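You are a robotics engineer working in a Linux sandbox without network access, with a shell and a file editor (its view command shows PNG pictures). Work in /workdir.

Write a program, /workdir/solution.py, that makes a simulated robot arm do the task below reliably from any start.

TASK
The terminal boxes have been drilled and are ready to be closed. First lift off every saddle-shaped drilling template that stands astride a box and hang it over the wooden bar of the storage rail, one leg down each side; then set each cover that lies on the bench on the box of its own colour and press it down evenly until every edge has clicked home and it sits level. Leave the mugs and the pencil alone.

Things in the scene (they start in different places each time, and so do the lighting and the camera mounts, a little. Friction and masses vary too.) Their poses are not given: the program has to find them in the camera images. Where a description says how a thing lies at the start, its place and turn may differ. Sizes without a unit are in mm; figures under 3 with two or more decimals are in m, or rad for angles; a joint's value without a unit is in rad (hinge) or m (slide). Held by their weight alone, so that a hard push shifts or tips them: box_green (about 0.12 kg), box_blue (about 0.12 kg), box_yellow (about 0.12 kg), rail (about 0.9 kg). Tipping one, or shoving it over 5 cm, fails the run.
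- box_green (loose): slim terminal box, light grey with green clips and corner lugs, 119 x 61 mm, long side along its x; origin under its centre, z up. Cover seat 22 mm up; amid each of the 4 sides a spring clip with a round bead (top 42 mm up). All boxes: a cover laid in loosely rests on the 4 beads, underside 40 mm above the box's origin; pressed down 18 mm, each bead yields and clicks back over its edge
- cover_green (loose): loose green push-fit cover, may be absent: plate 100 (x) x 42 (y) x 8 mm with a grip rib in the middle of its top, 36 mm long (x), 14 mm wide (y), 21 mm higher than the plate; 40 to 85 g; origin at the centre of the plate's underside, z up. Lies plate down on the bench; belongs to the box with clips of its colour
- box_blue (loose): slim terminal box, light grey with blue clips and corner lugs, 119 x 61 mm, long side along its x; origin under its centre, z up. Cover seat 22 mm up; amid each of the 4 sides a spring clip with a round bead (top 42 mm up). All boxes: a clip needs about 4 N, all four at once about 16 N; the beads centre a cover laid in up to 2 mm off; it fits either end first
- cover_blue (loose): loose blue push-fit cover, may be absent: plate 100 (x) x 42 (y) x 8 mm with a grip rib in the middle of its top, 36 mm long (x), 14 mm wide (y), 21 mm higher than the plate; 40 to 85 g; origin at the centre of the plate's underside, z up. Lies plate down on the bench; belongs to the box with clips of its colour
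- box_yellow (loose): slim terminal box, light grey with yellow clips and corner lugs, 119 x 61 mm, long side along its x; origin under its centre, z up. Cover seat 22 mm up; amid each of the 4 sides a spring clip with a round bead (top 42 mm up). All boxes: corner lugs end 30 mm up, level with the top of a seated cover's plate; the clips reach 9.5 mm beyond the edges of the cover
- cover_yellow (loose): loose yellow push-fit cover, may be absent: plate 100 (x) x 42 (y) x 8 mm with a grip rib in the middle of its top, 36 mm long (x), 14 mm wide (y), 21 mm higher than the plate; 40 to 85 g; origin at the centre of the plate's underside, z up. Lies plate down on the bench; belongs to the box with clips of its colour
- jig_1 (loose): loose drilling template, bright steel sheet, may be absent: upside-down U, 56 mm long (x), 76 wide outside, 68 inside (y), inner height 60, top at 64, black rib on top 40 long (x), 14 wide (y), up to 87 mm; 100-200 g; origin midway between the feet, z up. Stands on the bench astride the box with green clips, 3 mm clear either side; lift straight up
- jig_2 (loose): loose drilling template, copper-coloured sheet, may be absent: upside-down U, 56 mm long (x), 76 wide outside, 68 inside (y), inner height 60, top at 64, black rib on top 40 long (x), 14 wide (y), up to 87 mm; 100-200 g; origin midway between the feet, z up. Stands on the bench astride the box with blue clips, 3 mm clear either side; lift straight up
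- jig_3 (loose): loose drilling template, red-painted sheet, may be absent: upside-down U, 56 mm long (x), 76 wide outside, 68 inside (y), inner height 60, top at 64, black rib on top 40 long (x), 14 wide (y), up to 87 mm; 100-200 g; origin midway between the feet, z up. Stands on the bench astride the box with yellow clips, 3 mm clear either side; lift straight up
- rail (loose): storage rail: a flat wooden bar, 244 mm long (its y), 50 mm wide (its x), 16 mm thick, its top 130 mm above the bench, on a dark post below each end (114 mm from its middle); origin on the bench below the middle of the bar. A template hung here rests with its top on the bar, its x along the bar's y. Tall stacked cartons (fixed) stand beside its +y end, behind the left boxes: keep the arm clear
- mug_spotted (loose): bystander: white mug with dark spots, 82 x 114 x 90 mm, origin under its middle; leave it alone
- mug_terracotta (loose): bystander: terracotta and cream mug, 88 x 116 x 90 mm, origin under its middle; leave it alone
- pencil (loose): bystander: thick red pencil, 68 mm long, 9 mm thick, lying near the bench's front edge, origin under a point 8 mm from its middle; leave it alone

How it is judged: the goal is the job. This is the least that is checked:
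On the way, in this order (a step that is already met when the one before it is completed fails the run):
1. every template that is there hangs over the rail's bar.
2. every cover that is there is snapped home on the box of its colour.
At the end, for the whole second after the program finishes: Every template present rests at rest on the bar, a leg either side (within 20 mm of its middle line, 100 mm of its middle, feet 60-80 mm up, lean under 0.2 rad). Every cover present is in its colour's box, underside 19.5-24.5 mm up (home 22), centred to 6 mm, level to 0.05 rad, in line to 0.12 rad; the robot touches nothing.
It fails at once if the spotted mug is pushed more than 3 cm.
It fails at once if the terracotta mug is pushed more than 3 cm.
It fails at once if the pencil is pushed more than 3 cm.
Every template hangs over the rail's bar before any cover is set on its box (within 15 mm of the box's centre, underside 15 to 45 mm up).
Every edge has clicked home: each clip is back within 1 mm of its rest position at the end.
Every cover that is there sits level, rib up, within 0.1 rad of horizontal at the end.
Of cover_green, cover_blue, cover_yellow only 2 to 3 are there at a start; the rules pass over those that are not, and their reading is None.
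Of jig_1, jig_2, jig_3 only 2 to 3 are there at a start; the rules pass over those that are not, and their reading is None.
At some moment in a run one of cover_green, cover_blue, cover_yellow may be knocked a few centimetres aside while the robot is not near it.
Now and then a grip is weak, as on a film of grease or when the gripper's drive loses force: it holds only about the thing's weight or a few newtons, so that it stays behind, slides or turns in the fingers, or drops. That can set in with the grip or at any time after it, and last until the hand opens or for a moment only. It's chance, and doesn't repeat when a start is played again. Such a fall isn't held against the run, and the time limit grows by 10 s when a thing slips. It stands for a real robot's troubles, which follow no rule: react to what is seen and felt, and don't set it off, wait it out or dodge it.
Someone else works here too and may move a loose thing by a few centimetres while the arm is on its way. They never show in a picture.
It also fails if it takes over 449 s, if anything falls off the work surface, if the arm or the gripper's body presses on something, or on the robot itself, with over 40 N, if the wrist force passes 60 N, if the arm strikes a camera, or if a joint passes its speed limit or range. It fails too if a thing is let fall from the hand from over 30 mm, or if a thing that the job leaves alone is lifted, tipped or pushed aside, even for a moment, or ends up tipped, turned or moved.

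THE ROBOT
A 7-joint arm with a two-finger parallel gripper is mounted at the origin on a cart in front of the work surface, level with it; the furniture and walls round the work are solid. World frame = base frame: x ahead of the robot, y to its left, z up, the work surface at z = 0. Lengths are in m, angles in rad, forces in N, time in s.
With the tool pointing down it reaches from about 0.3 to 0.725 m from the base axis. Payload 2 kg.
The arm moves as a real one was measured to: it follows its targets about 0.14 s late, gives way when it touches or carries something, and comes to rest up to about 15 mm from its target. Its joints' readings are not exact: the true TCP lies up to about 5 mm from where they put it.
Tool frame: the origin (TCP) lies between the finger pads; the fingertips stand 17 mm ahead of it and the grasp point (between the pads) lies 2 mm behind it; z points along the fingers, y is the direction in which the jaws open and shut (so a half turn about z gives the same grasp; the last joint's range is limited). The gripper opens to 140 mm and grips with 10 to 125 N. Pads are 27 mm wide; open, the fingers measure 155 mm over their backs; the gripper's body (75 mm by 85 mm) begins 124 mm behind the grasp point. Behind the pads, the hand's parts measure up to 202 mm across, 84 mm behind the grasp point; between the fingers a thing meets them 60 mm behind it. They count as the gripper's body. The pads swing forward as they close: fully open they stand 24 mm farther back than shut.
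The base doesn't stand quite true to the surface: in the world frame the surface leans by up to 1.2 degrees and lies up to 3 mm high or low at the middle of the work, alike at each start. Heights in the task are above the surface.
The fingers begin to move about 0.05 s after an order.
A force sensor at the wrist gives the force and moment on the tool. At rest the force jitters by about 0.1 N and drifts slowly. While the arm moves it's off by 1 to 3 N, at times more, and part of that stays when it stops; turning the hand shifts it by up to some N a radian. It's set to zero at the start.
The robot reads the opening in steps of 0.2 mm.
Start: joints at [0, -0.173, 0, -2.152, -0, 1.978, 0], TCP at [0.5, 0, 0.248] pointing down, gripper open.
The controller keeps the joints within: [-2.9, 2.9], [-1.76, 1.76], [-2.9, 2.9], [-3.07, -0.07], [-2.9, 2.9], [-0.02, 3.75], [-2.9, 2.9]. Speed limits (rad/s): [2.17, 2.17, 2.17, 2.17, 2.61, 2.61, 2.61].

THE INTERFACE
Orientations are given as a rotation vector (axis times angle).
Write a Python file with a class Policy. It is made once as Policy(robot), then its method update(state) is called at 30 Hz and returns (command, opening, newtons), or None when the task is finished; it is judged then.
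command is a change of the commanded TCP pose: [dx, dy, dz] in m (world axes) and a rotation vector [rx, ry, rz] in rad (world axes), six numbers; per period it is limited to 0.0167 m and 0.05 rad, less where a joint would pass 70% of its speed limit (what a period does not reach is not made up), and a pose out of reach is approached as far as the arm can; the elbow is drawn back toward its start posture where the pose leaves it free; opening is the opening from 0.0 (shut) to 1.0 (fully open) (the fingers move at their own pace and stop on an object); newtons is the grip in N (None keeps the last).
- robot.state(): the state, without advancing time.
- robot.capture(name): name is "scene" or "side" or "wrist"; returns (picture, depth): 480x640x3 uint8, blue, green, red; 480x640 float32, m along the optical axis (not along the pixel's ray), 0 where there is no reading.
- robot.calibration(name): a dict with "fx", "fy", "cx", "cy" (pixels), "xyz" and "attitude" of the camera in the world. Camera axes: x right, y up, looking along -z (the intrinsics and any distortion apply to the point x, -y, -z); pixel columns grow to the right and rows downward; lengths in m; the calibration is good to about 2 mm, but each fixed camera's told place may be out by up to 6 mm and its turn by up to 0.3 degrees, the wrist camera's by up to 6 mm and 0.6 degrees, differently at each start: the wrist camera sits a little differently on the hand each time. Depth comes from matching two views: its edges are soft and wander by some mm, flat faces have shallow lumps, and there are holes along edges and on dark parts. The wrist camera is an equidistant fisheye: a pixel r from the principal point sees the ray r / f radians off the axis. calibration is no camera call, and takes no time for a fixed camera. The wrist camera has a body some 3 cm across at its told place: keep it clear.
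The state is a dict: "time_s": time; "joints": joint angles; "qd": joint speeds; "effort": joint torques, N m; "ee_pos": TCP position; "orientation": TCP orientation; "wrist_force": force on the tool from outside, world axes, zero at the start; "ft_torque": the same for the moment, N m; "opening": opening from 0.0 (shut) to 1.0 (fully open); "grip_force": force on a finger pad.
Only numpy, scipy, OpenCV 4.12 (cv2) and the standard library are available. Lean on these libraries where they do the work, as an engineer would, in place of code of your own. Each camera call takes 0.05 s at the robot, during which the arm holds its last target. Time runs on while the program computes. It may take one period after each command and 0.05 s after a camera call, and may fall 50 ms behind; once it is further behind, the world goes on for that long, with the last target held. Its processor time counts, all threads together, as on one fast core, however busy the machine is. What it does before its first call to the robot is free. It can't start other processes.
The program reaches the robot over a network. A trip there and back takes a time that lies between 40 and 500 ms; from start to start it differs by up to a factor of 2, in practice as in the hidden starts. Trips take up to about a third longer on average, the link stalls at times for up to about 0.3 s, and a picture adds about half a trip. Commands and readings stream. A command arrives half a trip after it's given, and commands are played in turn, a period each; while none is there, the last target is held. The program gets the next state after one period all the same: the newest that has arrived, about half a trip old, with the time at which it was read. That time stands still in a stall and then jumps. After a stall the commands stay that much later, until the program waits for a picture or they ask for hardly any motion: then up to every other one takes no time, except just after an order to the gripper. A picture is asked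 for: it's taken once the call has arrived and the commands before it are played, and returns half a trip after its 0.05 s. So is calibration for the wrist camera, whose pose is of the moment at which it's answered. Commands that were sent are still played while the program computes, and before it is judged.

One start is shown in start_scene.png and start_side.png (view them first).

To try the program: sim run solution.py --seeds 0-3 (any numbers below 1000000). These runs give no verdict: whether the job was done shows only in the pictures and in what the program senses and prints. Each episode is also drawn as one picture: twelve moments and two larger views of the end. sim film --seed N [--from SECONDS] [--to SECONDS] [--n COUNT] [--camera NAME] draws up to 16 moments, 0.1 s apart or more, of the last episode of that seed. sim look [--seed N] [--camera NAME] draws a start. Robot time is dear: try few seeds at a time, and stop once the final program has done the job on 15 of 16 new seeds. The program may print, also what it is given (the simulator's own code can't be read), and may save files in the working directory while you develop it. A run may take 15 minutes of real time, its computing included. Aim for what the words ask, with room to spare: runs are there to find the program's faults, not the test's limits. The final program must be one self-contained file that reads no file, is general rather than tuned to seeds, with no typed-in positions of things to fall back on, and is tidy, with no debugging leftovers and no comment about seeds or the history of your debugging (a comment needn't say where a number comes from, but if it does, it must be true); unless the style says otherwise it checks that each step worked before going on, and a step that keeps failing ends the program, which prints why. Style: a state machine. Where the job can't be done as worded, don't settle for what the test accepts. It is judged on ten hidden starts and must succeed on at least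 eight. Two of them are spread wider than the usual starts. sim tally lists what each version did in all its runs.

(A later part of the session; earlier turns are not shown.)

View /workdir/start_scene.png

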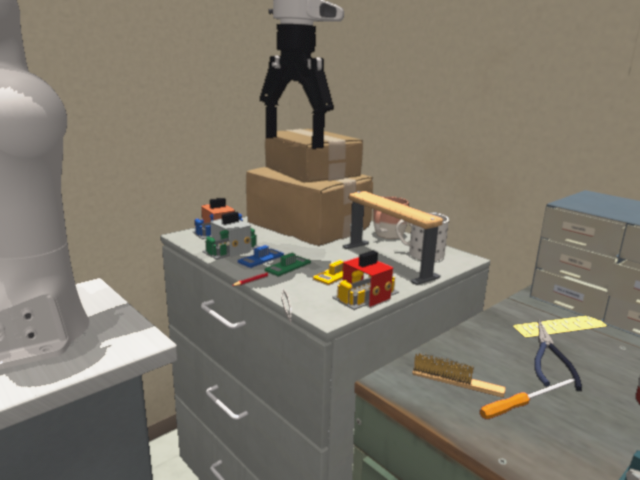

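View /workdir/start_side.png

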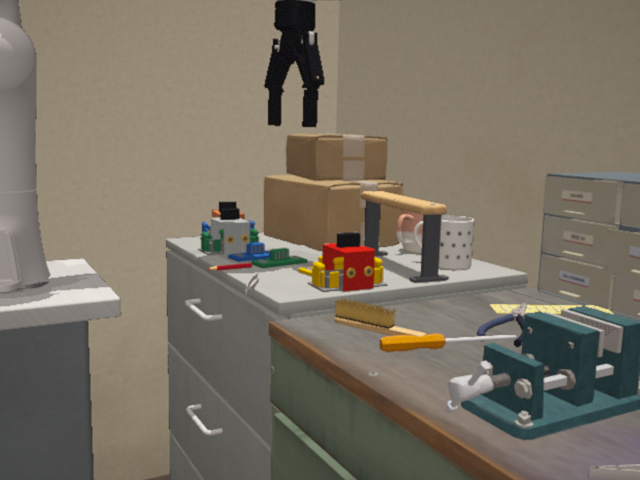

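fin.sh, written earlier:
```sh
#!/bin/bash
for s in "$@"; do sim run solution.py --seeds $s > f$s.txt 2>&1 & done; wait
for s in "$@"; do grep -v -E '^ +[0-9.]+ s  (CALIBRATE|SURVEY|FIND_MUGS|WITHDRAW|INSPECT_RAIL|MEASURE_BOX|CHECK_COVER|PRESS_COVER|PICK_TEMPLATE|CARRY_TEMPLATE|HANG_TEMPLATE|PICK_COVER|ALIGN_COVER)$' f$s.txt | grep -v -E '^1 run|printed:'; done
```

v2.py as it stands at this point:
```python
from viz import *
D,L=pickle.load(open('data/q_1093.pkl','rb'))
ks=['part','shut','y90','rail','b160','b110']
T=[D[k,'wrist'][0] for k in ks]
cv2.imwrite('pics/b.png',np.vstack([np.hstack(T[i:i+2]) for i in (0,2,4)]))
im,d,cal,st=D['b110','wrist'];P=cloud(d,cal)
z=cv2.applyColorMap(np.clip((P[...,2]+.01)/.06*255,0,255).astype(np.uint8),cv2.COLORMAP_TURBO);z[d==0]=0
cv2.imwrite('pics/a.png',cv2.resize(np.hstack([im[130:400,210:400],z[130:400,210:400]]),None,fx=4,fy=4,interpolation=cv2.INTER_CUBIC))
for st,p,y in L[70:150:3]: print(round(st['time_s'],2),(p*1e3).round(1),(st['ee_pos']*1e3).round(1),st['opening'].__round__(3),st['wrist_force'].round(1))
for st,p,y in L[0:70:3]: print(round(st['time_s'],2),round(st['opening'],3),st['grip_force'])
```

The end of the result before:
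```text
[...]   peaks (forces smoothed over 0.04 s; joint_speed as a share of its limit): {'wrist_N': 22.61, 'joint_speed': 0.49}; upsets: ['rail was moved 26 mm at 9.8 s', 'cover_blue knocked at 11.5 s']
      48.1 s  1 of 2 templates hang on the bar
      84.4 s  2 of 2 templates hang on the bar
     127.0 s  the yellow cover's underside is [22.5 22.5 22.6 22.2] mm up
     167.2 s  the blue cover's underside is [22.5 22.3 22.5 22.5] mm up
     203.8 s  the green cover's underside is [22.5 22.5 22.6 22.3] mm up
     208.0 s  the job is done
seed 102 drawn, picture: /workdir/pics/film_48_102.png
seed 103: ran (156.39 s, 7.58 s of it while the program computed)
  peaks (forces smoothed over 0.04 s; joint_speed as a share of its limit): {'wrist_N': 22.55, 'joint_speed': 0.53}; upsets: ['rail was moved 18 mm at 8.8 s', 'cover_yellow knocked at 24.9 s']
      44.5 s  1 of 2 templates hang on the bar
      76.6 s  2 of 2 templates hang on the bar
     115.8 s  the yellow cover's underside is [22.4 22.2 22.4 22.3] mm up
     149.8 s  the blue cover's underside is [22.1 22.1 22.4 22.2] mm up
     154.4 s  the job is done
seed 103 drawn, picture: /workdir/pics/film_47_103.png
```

```bash
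cd /workdir && cat > ends.py <<'E'
import sys,glob,cv2,numpy as np,os
rows=[]
for s in sys.argv[1:]:
    f=max(glob.glob(f'pics/film_*_{s}.png'),key=os.path.getmtime); im=cv2.imread(f)
    a=cv2.resize(im[:225,:300],(600,450),interpolation=cv2.INTER_CUBIC)
    r=np.hstack([a,im[675:]]); cv2.putText(r,s,(10,440),0,1,(0,0,255),2); rows.append(r)
cv2.imwrite('pics/a.png',np.vstack(rows))
E
python3 ends.py 100 101 102 103
```

View /workdir/pics/a.png

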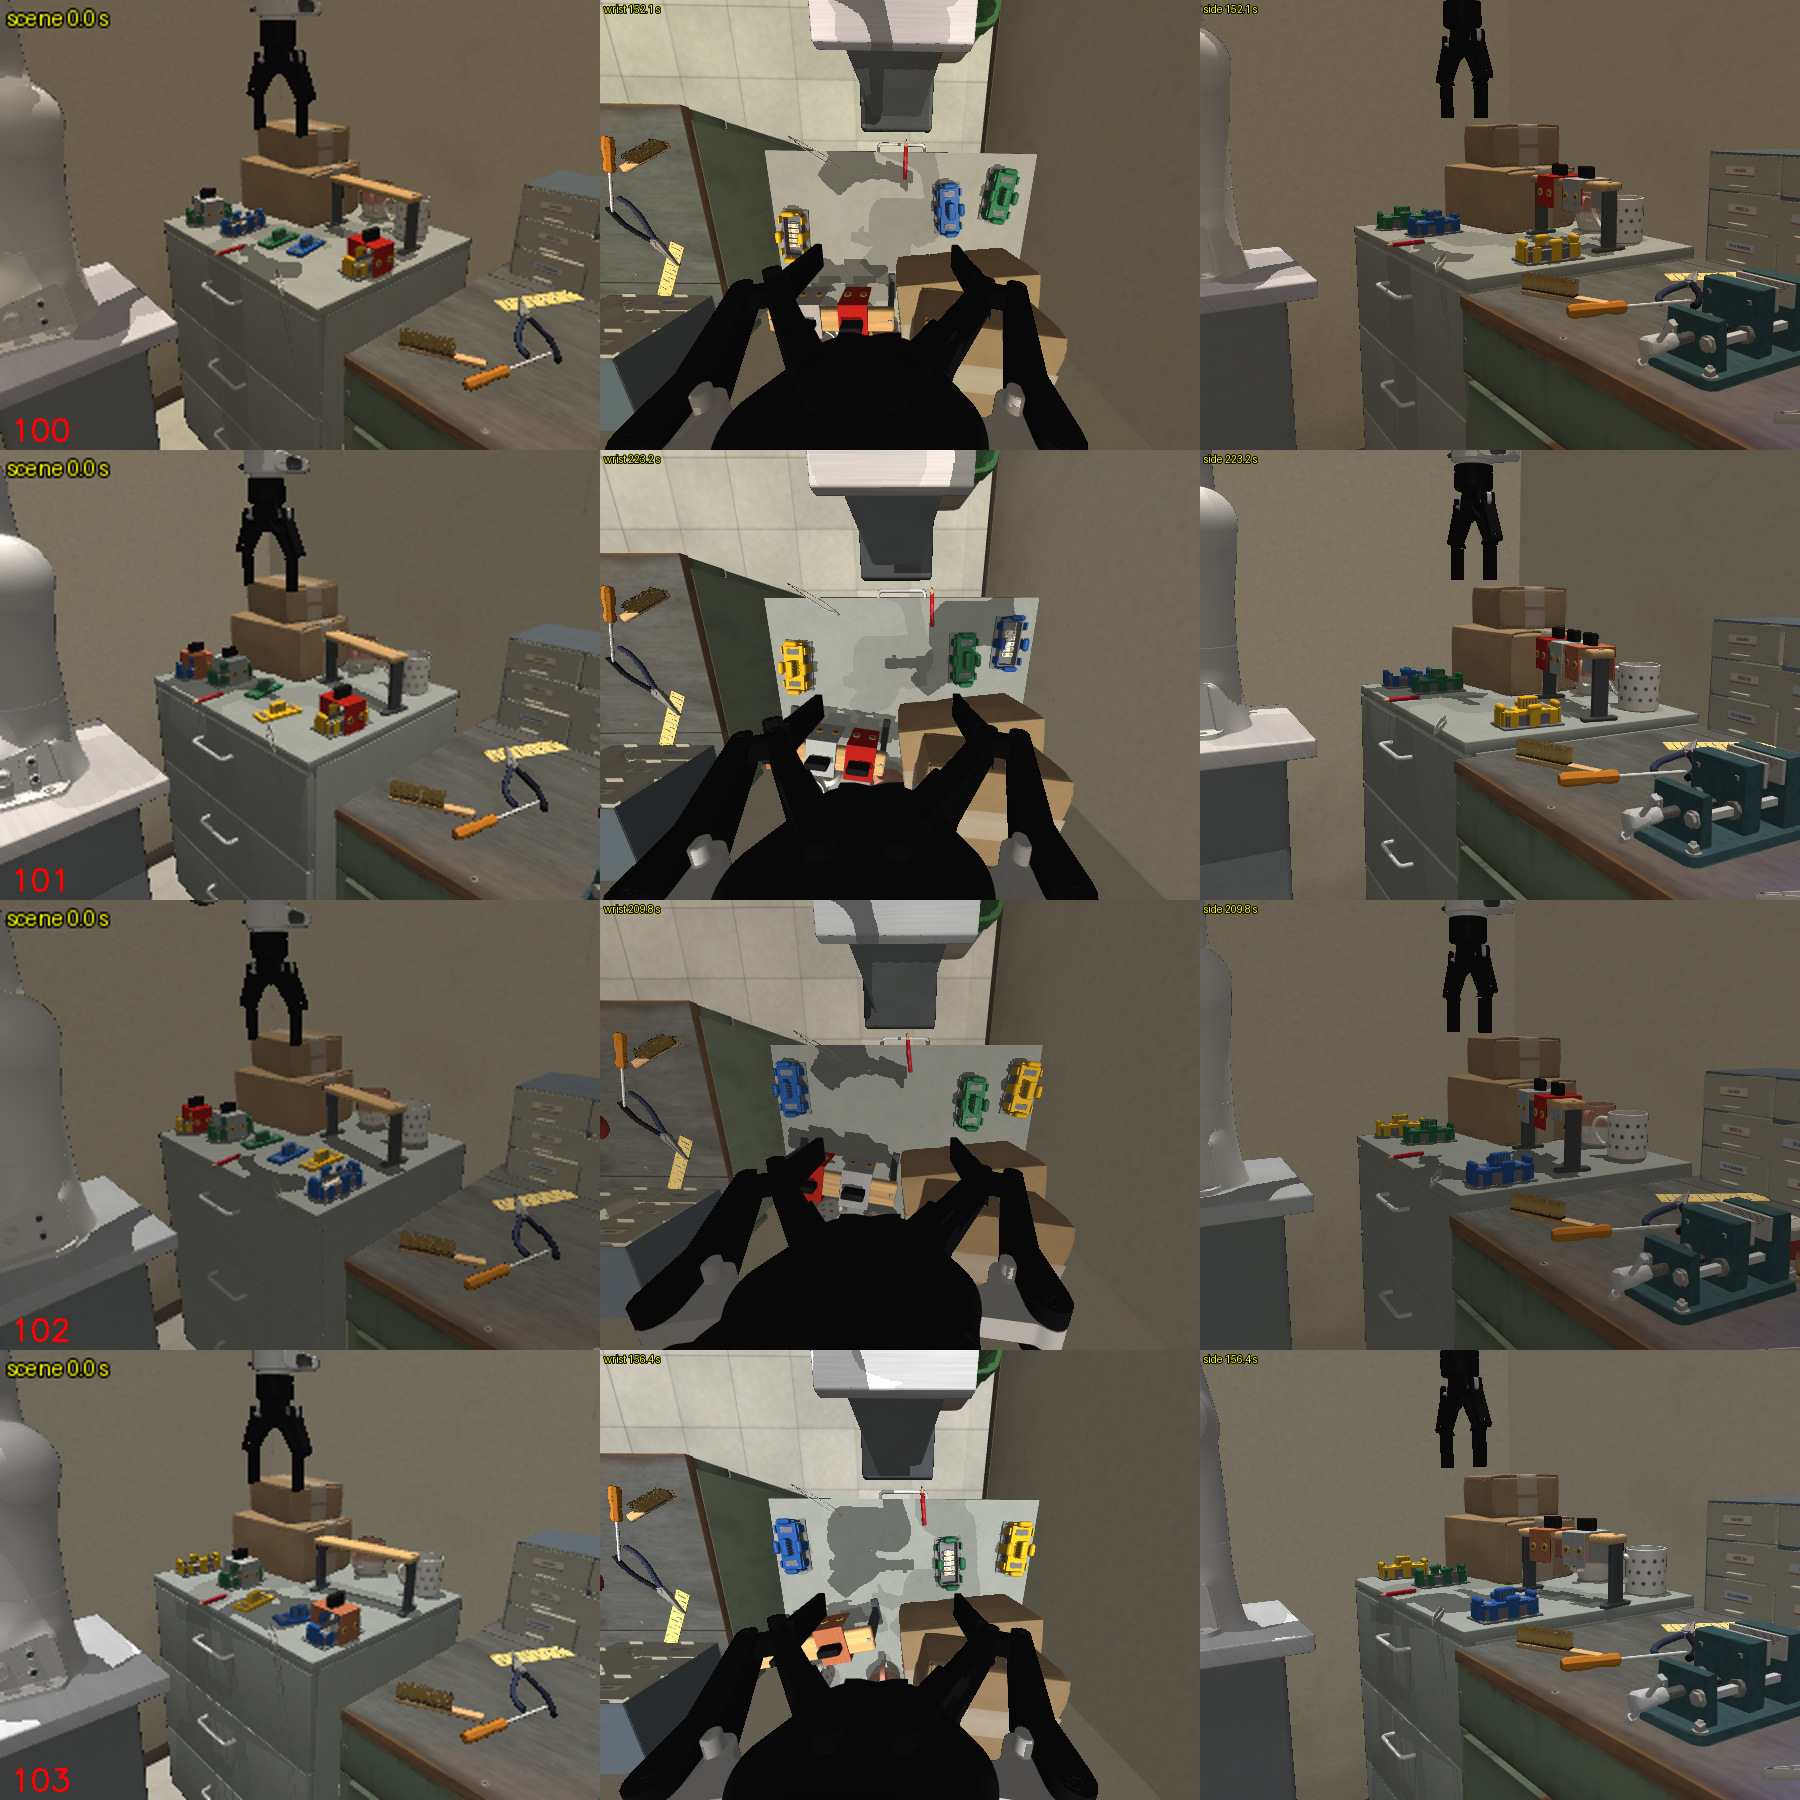

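```bash
cd /workdir && md5sum solution.py && ./fin.sh 104 105 106 107 && python3 ends.py 104 105 106 107
```

```text
1125873bb73ee71e5ab0b56f3f070602  solution.py
seed 104: ran (201.95 s, 8.38 s of it while the program computed)
  peaks (forces smoothed over 0.04 s; joint_speed as a share of its limit): {'wrist_N': 22.77, 'joint_speed': 0.51}; upsets: ['cover_green knocked at 31.3 s']
      44.5 s  1 of 2 templates hang on the bar
      80.2 s  2 of 2 templates hang on the bar
     120.2 s  the green cover's underside is [22.3 22.3 22.2 22.4] mm up
     158.9 s  the blue cover's underside is [22.2 22.3 22.2 22.2] mm up
     196.4 s  the yellow cover's underside is [22.3 22.3 22.4 22.3] mm up
     200.2 s  the job is done
seed 104 drawn, picture: /workdir/pics/film_52_104.png
seed 105: ran (159.33 s, 7.32 s of it while the program computed)
  peaks (forces smoothed over 0.04 s; joint_speed as a share of its limit): {'wrist_N': 22.05, 'joint_speed': 0.51}; upsets: ['rail was moved 29 mm at 9.7 s', 'cover_blue knocked at 31.1 s']
      46.2 s  1 of 2 templates hang on the bar
      80.4 s  2 of 2 templates hang on the bar
     119.4 s  the yellow cover's underside is [22.2 22.3 22.4 22.1] mm up
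     153.6 s  the blue cover's underside is [22.3 22.3 22.5 22.2] mm up
     157.3 s  the job is done
seed 105 drawn, picture: /workdir/pics/film_50_105.png
seed 106: ran (178.32 s, 7.42 s of it while the program computed)
  peaks (forces smoothed over 0.04 s; joint_speed as a share of its limit): {'wrist_N': 24.22, 'joint_speed': 0.58}; upsets: ['cover_blue knocked at 48.1 s']
      44.4 s  1 of 2 templates hang on the bar
      79.2 s  2 of 2 templates hang on the bar
      89.6 s  DRAW_OUT_COVER
     137.5 s  the blue cover's underside is [22.5 22.4 22.3 22.3] mm up
     172.9 s  the yellow cover's underside is [22.4 22.4 22.4 22.6] mm up
     176.3 s  the job is done
seed 106 drawn, picture: /workdir/pics/film_51_106.png
seed 107: ran (192.09 s, 8.97 s of it while the program computed)
  peaks (forces smoothed over 0.04 s; joint_speed as a share of its limit): {'wrist_N': 25.68, 'joint_speed': 0.51}; upsets: ['cover_blue knocked at 54.7 s']
      46.1 s  1 of 2 templates hang on the bar
      83.2 s  2 of 2 templates hang on the bar
     104.8 s  PICK_COVER failed: the thing slides in the fingers
     147.7 s  the yellow cover's underside is [22.3 22.4 22.6 22.3] mm up
     186.2 s  the blue cover's underside is [22.2 22.5 22.6 22.4] mm up
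     190.0 s  the job is done
seed 107 drawn, picture: /workdir/pics/film_53_107.png
```

View /workdir/pics/a.png

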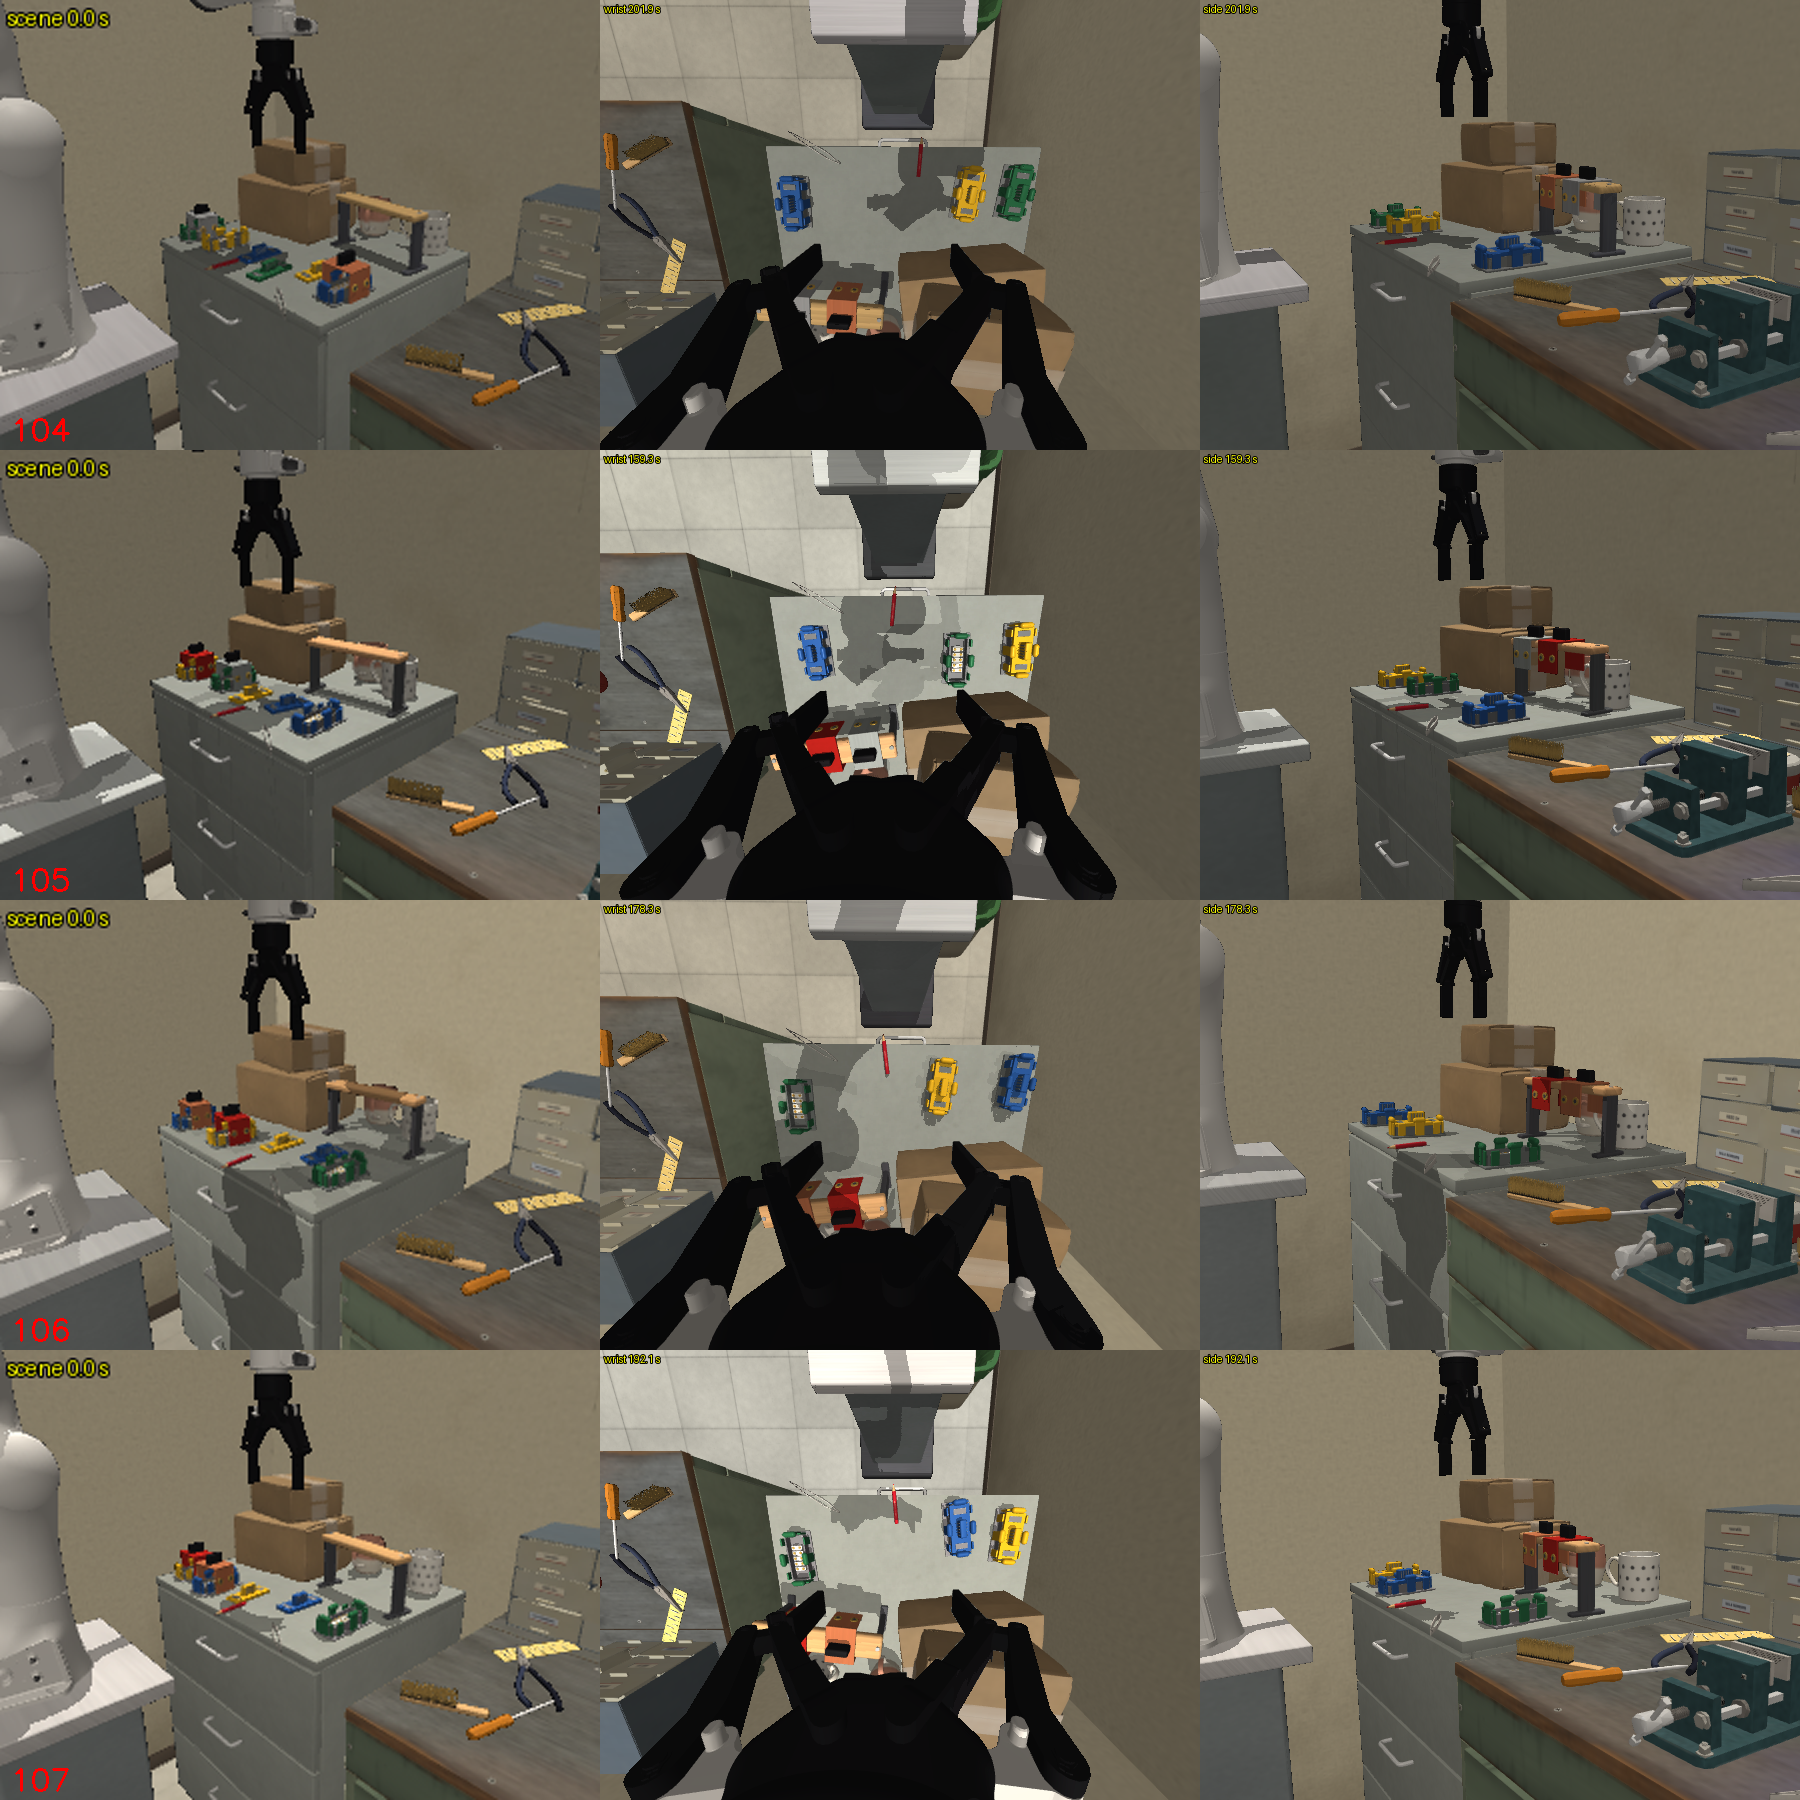

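```bash
cd /workdir && ./fin.sh 108 109 110 111 && python3 ends.py 108 109 110 111
```

View /workdir/pics/a.png

```text
seed 108: ran (176.32 s, 9.18 s of it while the program computed)
  peaks (forces smoothed over 0.04 s; joint_speed as a share of its limit): {'wrist_N': 22.56, 'joint_speed': 0.53}; upsets: ['rail was moved 27 mm at 8.9 s', 'cover_green knocked at 62.1 s']
      44.0 s  1 of 2 templates hang on the bar
      77.7 s  2 of 2 templates hang on the bar
      98.3 s  PICK_COVER failed: the thing slides in the fingers
     137.4 s  the green cover's underside is [22.  21.9 22.5 22.2] mm up
     170.7 s  the yellow cover's underside is [22.1 22.1 22.3 22.2] mm up
     174.3 s  the job is done
seed 108 drawn, picture: /workdir/pics/film_55_108.png
seed 109: ran (218.38 s, 9.73 s of it while the program computed)
  peaks (forces smoothed over 0.04 s; joint_speed as a share of its limit): {'wrist_N': 22.72, 'joint_speed': 0.52}
      42.1 s  1 of 3 templates hang on the bar
      75.2 s  2 of 3 templates hang on the bar
     109.2 s  3 of 3 templates hang on the bar
     146.8 s  the blue cover's underside is [22.4 22.3 22.6 22.5] mm up
     181.6 s  the yellow cover's underside is [22.5 22.4 22.5 22.3] mm up
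     213.1 s  the green cover's underside is [22.5 22.3 22.5 22.3] mm up
     216.6 s  the job is done
seed 109 drawn, picture: /workdir/pics/film_56_109.png
seed 110: ran (223.49 s, 9.43 s of it while the program computed)
  peaks (forces smoothed over 0.04 s; joint_speed as a share of its limit): {'wrist_N': 22.02, 'joint_speed': 0.51}; upsets: ['cover_blue knocked at 52.1 s']
      42.9 s  1 of 3 templates hang on the bar
      74.2 s  2 of 3 templates hang on the bar
     109.9 s  3 of 3 templates hang on the bar
     148.9 s  the yellow cover's underside is [22.2 22.5 22.2 22.5] mm up
     185.4 s  the green cover's underside is [22.4 22.4 22.4 22.3] mm up
     218.2 s  the blue cover's underside is [22.4 22.5 22.5 22.6] mm up
     221.7 s  the job is done
seed 110 drawn, picture: /workdir/pics/film_54_110.png
seed 111: ran (200.22 s, 10.16 s of it while the program computed)
  peaks (forces smoothed over 0.04 s; joint_speed as a share of its limit): {'wrist_N': 22.16, 'joint_speed': 0.52}; upsets: ['cover_blue knocked at 13.7 s']
      40.7 s  1 of 3 templates hang on the bar
      71.9 s  2 of 3 templates hang on the bar
     105.7 s  3 of 3 templates hang on the bar
     125.6 s  PICK_COVER failed: the grip has gone weak
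     162.0 s  the yellow cover's underside is [22.3 22.2 22.1 22.5] mm up
     194.4 s  the blue cover's underside is [22.2 22.2 22.1 22.3] mm up
     198.2 s  the job is done
seed 111 drawn, picture: /workdir/pics/film_57_111.png
```

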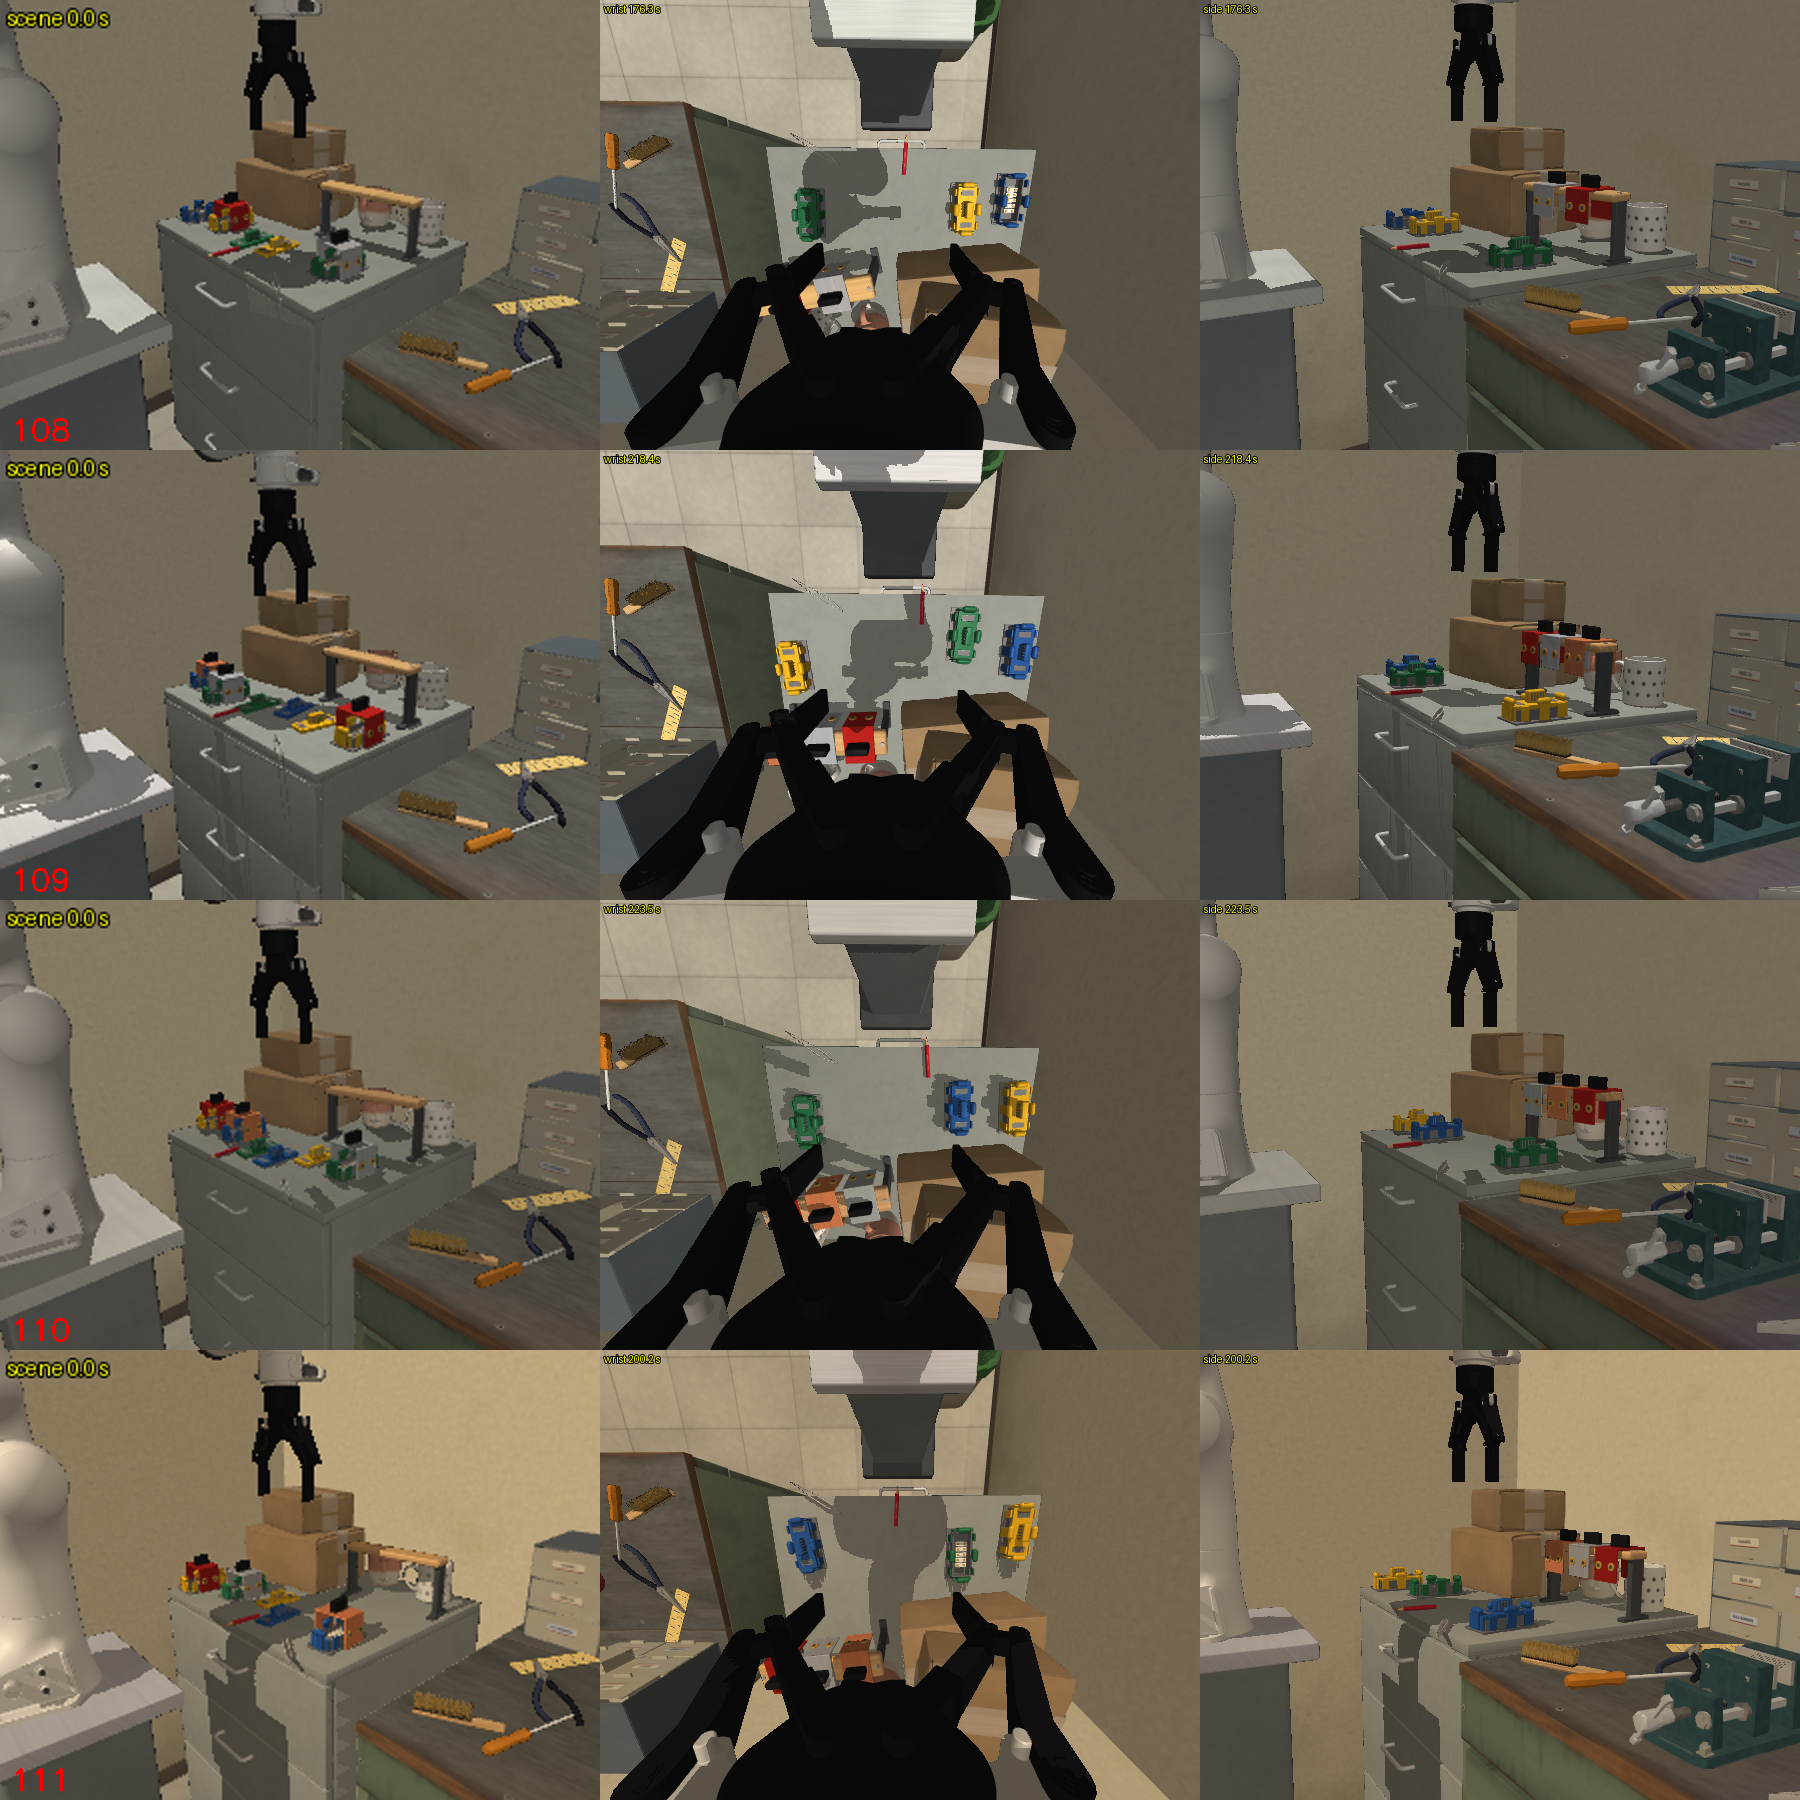

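```bash
cd /workdir && ./fin.sh 112 113 114 115 && python3 ends.py 112 113 114 115
```

View /workdir/pics/a.png

```text
seed 112: ran (183.46 s, 8.73 s of it while the program computed)
  peaks (forces smoothed over 0.04 s; joint_speed as a share of its limit): {'wrist_N': 23.25, 'joint_speed': 0.51}; upsets: ['cover_green knocked at 57.4 s']
      47.0 s  1 of 2 templates hang on the bar
      83.3 s  2 of 2 templates hang on the bar
     103.2 s  PICK_COVER failed: the grip is weak
     142.1 s  the green cover's underside is [22.5 22.3 22.4 22.1] mm up
     177.7 s  the yellow cover's underside is [22.3 22.3 22.4 22.1] mm up
     181.4 s  the job is done
seed 112 drawn, picture: /workdir/pics/film_58_112.png
seed 113: ran (15.8 s, 1.74 s of it while the program computed)
  peaks (forces smoothed over 0.04 s; joint_speed as a share of its limit): {'wrist_N': 0.55, 'joint_speed': 0.03}
       5.4 s  SURVEY failed: the rail is not seen
       7.4 s  SURVEY failed: the rail is not seen
       9.3 s  SURVEY failed: the rail is not seen
      11.3 s  SURVEY failed: the rail is not seen
      13.2 s  SURVEY failed: the rail is not seen
      14.3 s  giving up at SURVEY: the rail is not seen
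seed 113 drawn, picture: /workdir/pics/film_61_113.png
seed 114: ran (166.07 s, 7.17 s of it while the program computed)
  peaks (forces smoothed over 0.04 s; joint_speed as a share of its limit): {'wrist_N': 23.08, 'joint_speed': 0.5}; upsets: ['cover_green knocked at 9.5 s']
      45.6 s  1 of 2 templates hang on the bar
      79.8 s  2 of 2 templates hang on the bar
     120.7 s  the blue cover's underside is [22.3 22.2 22.4 22.2] mm up
     159.9 s  the green cover's underside is [22.3 22.2 22.5 22.2] mm up
     164.0 s  the job is done
seed 114 drawn, picture: /workdir/pics/film_59_114.png
seed 115: ran (151.99 s, 7.25 s of it while the program computed)
  peaks (forces smoothed over 0.04 s; joint_speed as a share of its limit): {'wrist_N': 21.92, 'joint_speed': 0.51}; upsets: ['cover_green knocked at 36.5 s']
      41.8 s  1 of 2 templates hang on the bar
      75.3 s  2 of 2 templates hang on the bar
     112.3 s  the green cover's underside is [22.6 22.4 22.3 22.5] mm up
     146.4 s  the yellow cover's underside is [22.5 22.3 22.5 22.5] mm up
     150.0 s  the job is done
seed 115 drawn, picture: /workdir/pics/film_60_115.png
```

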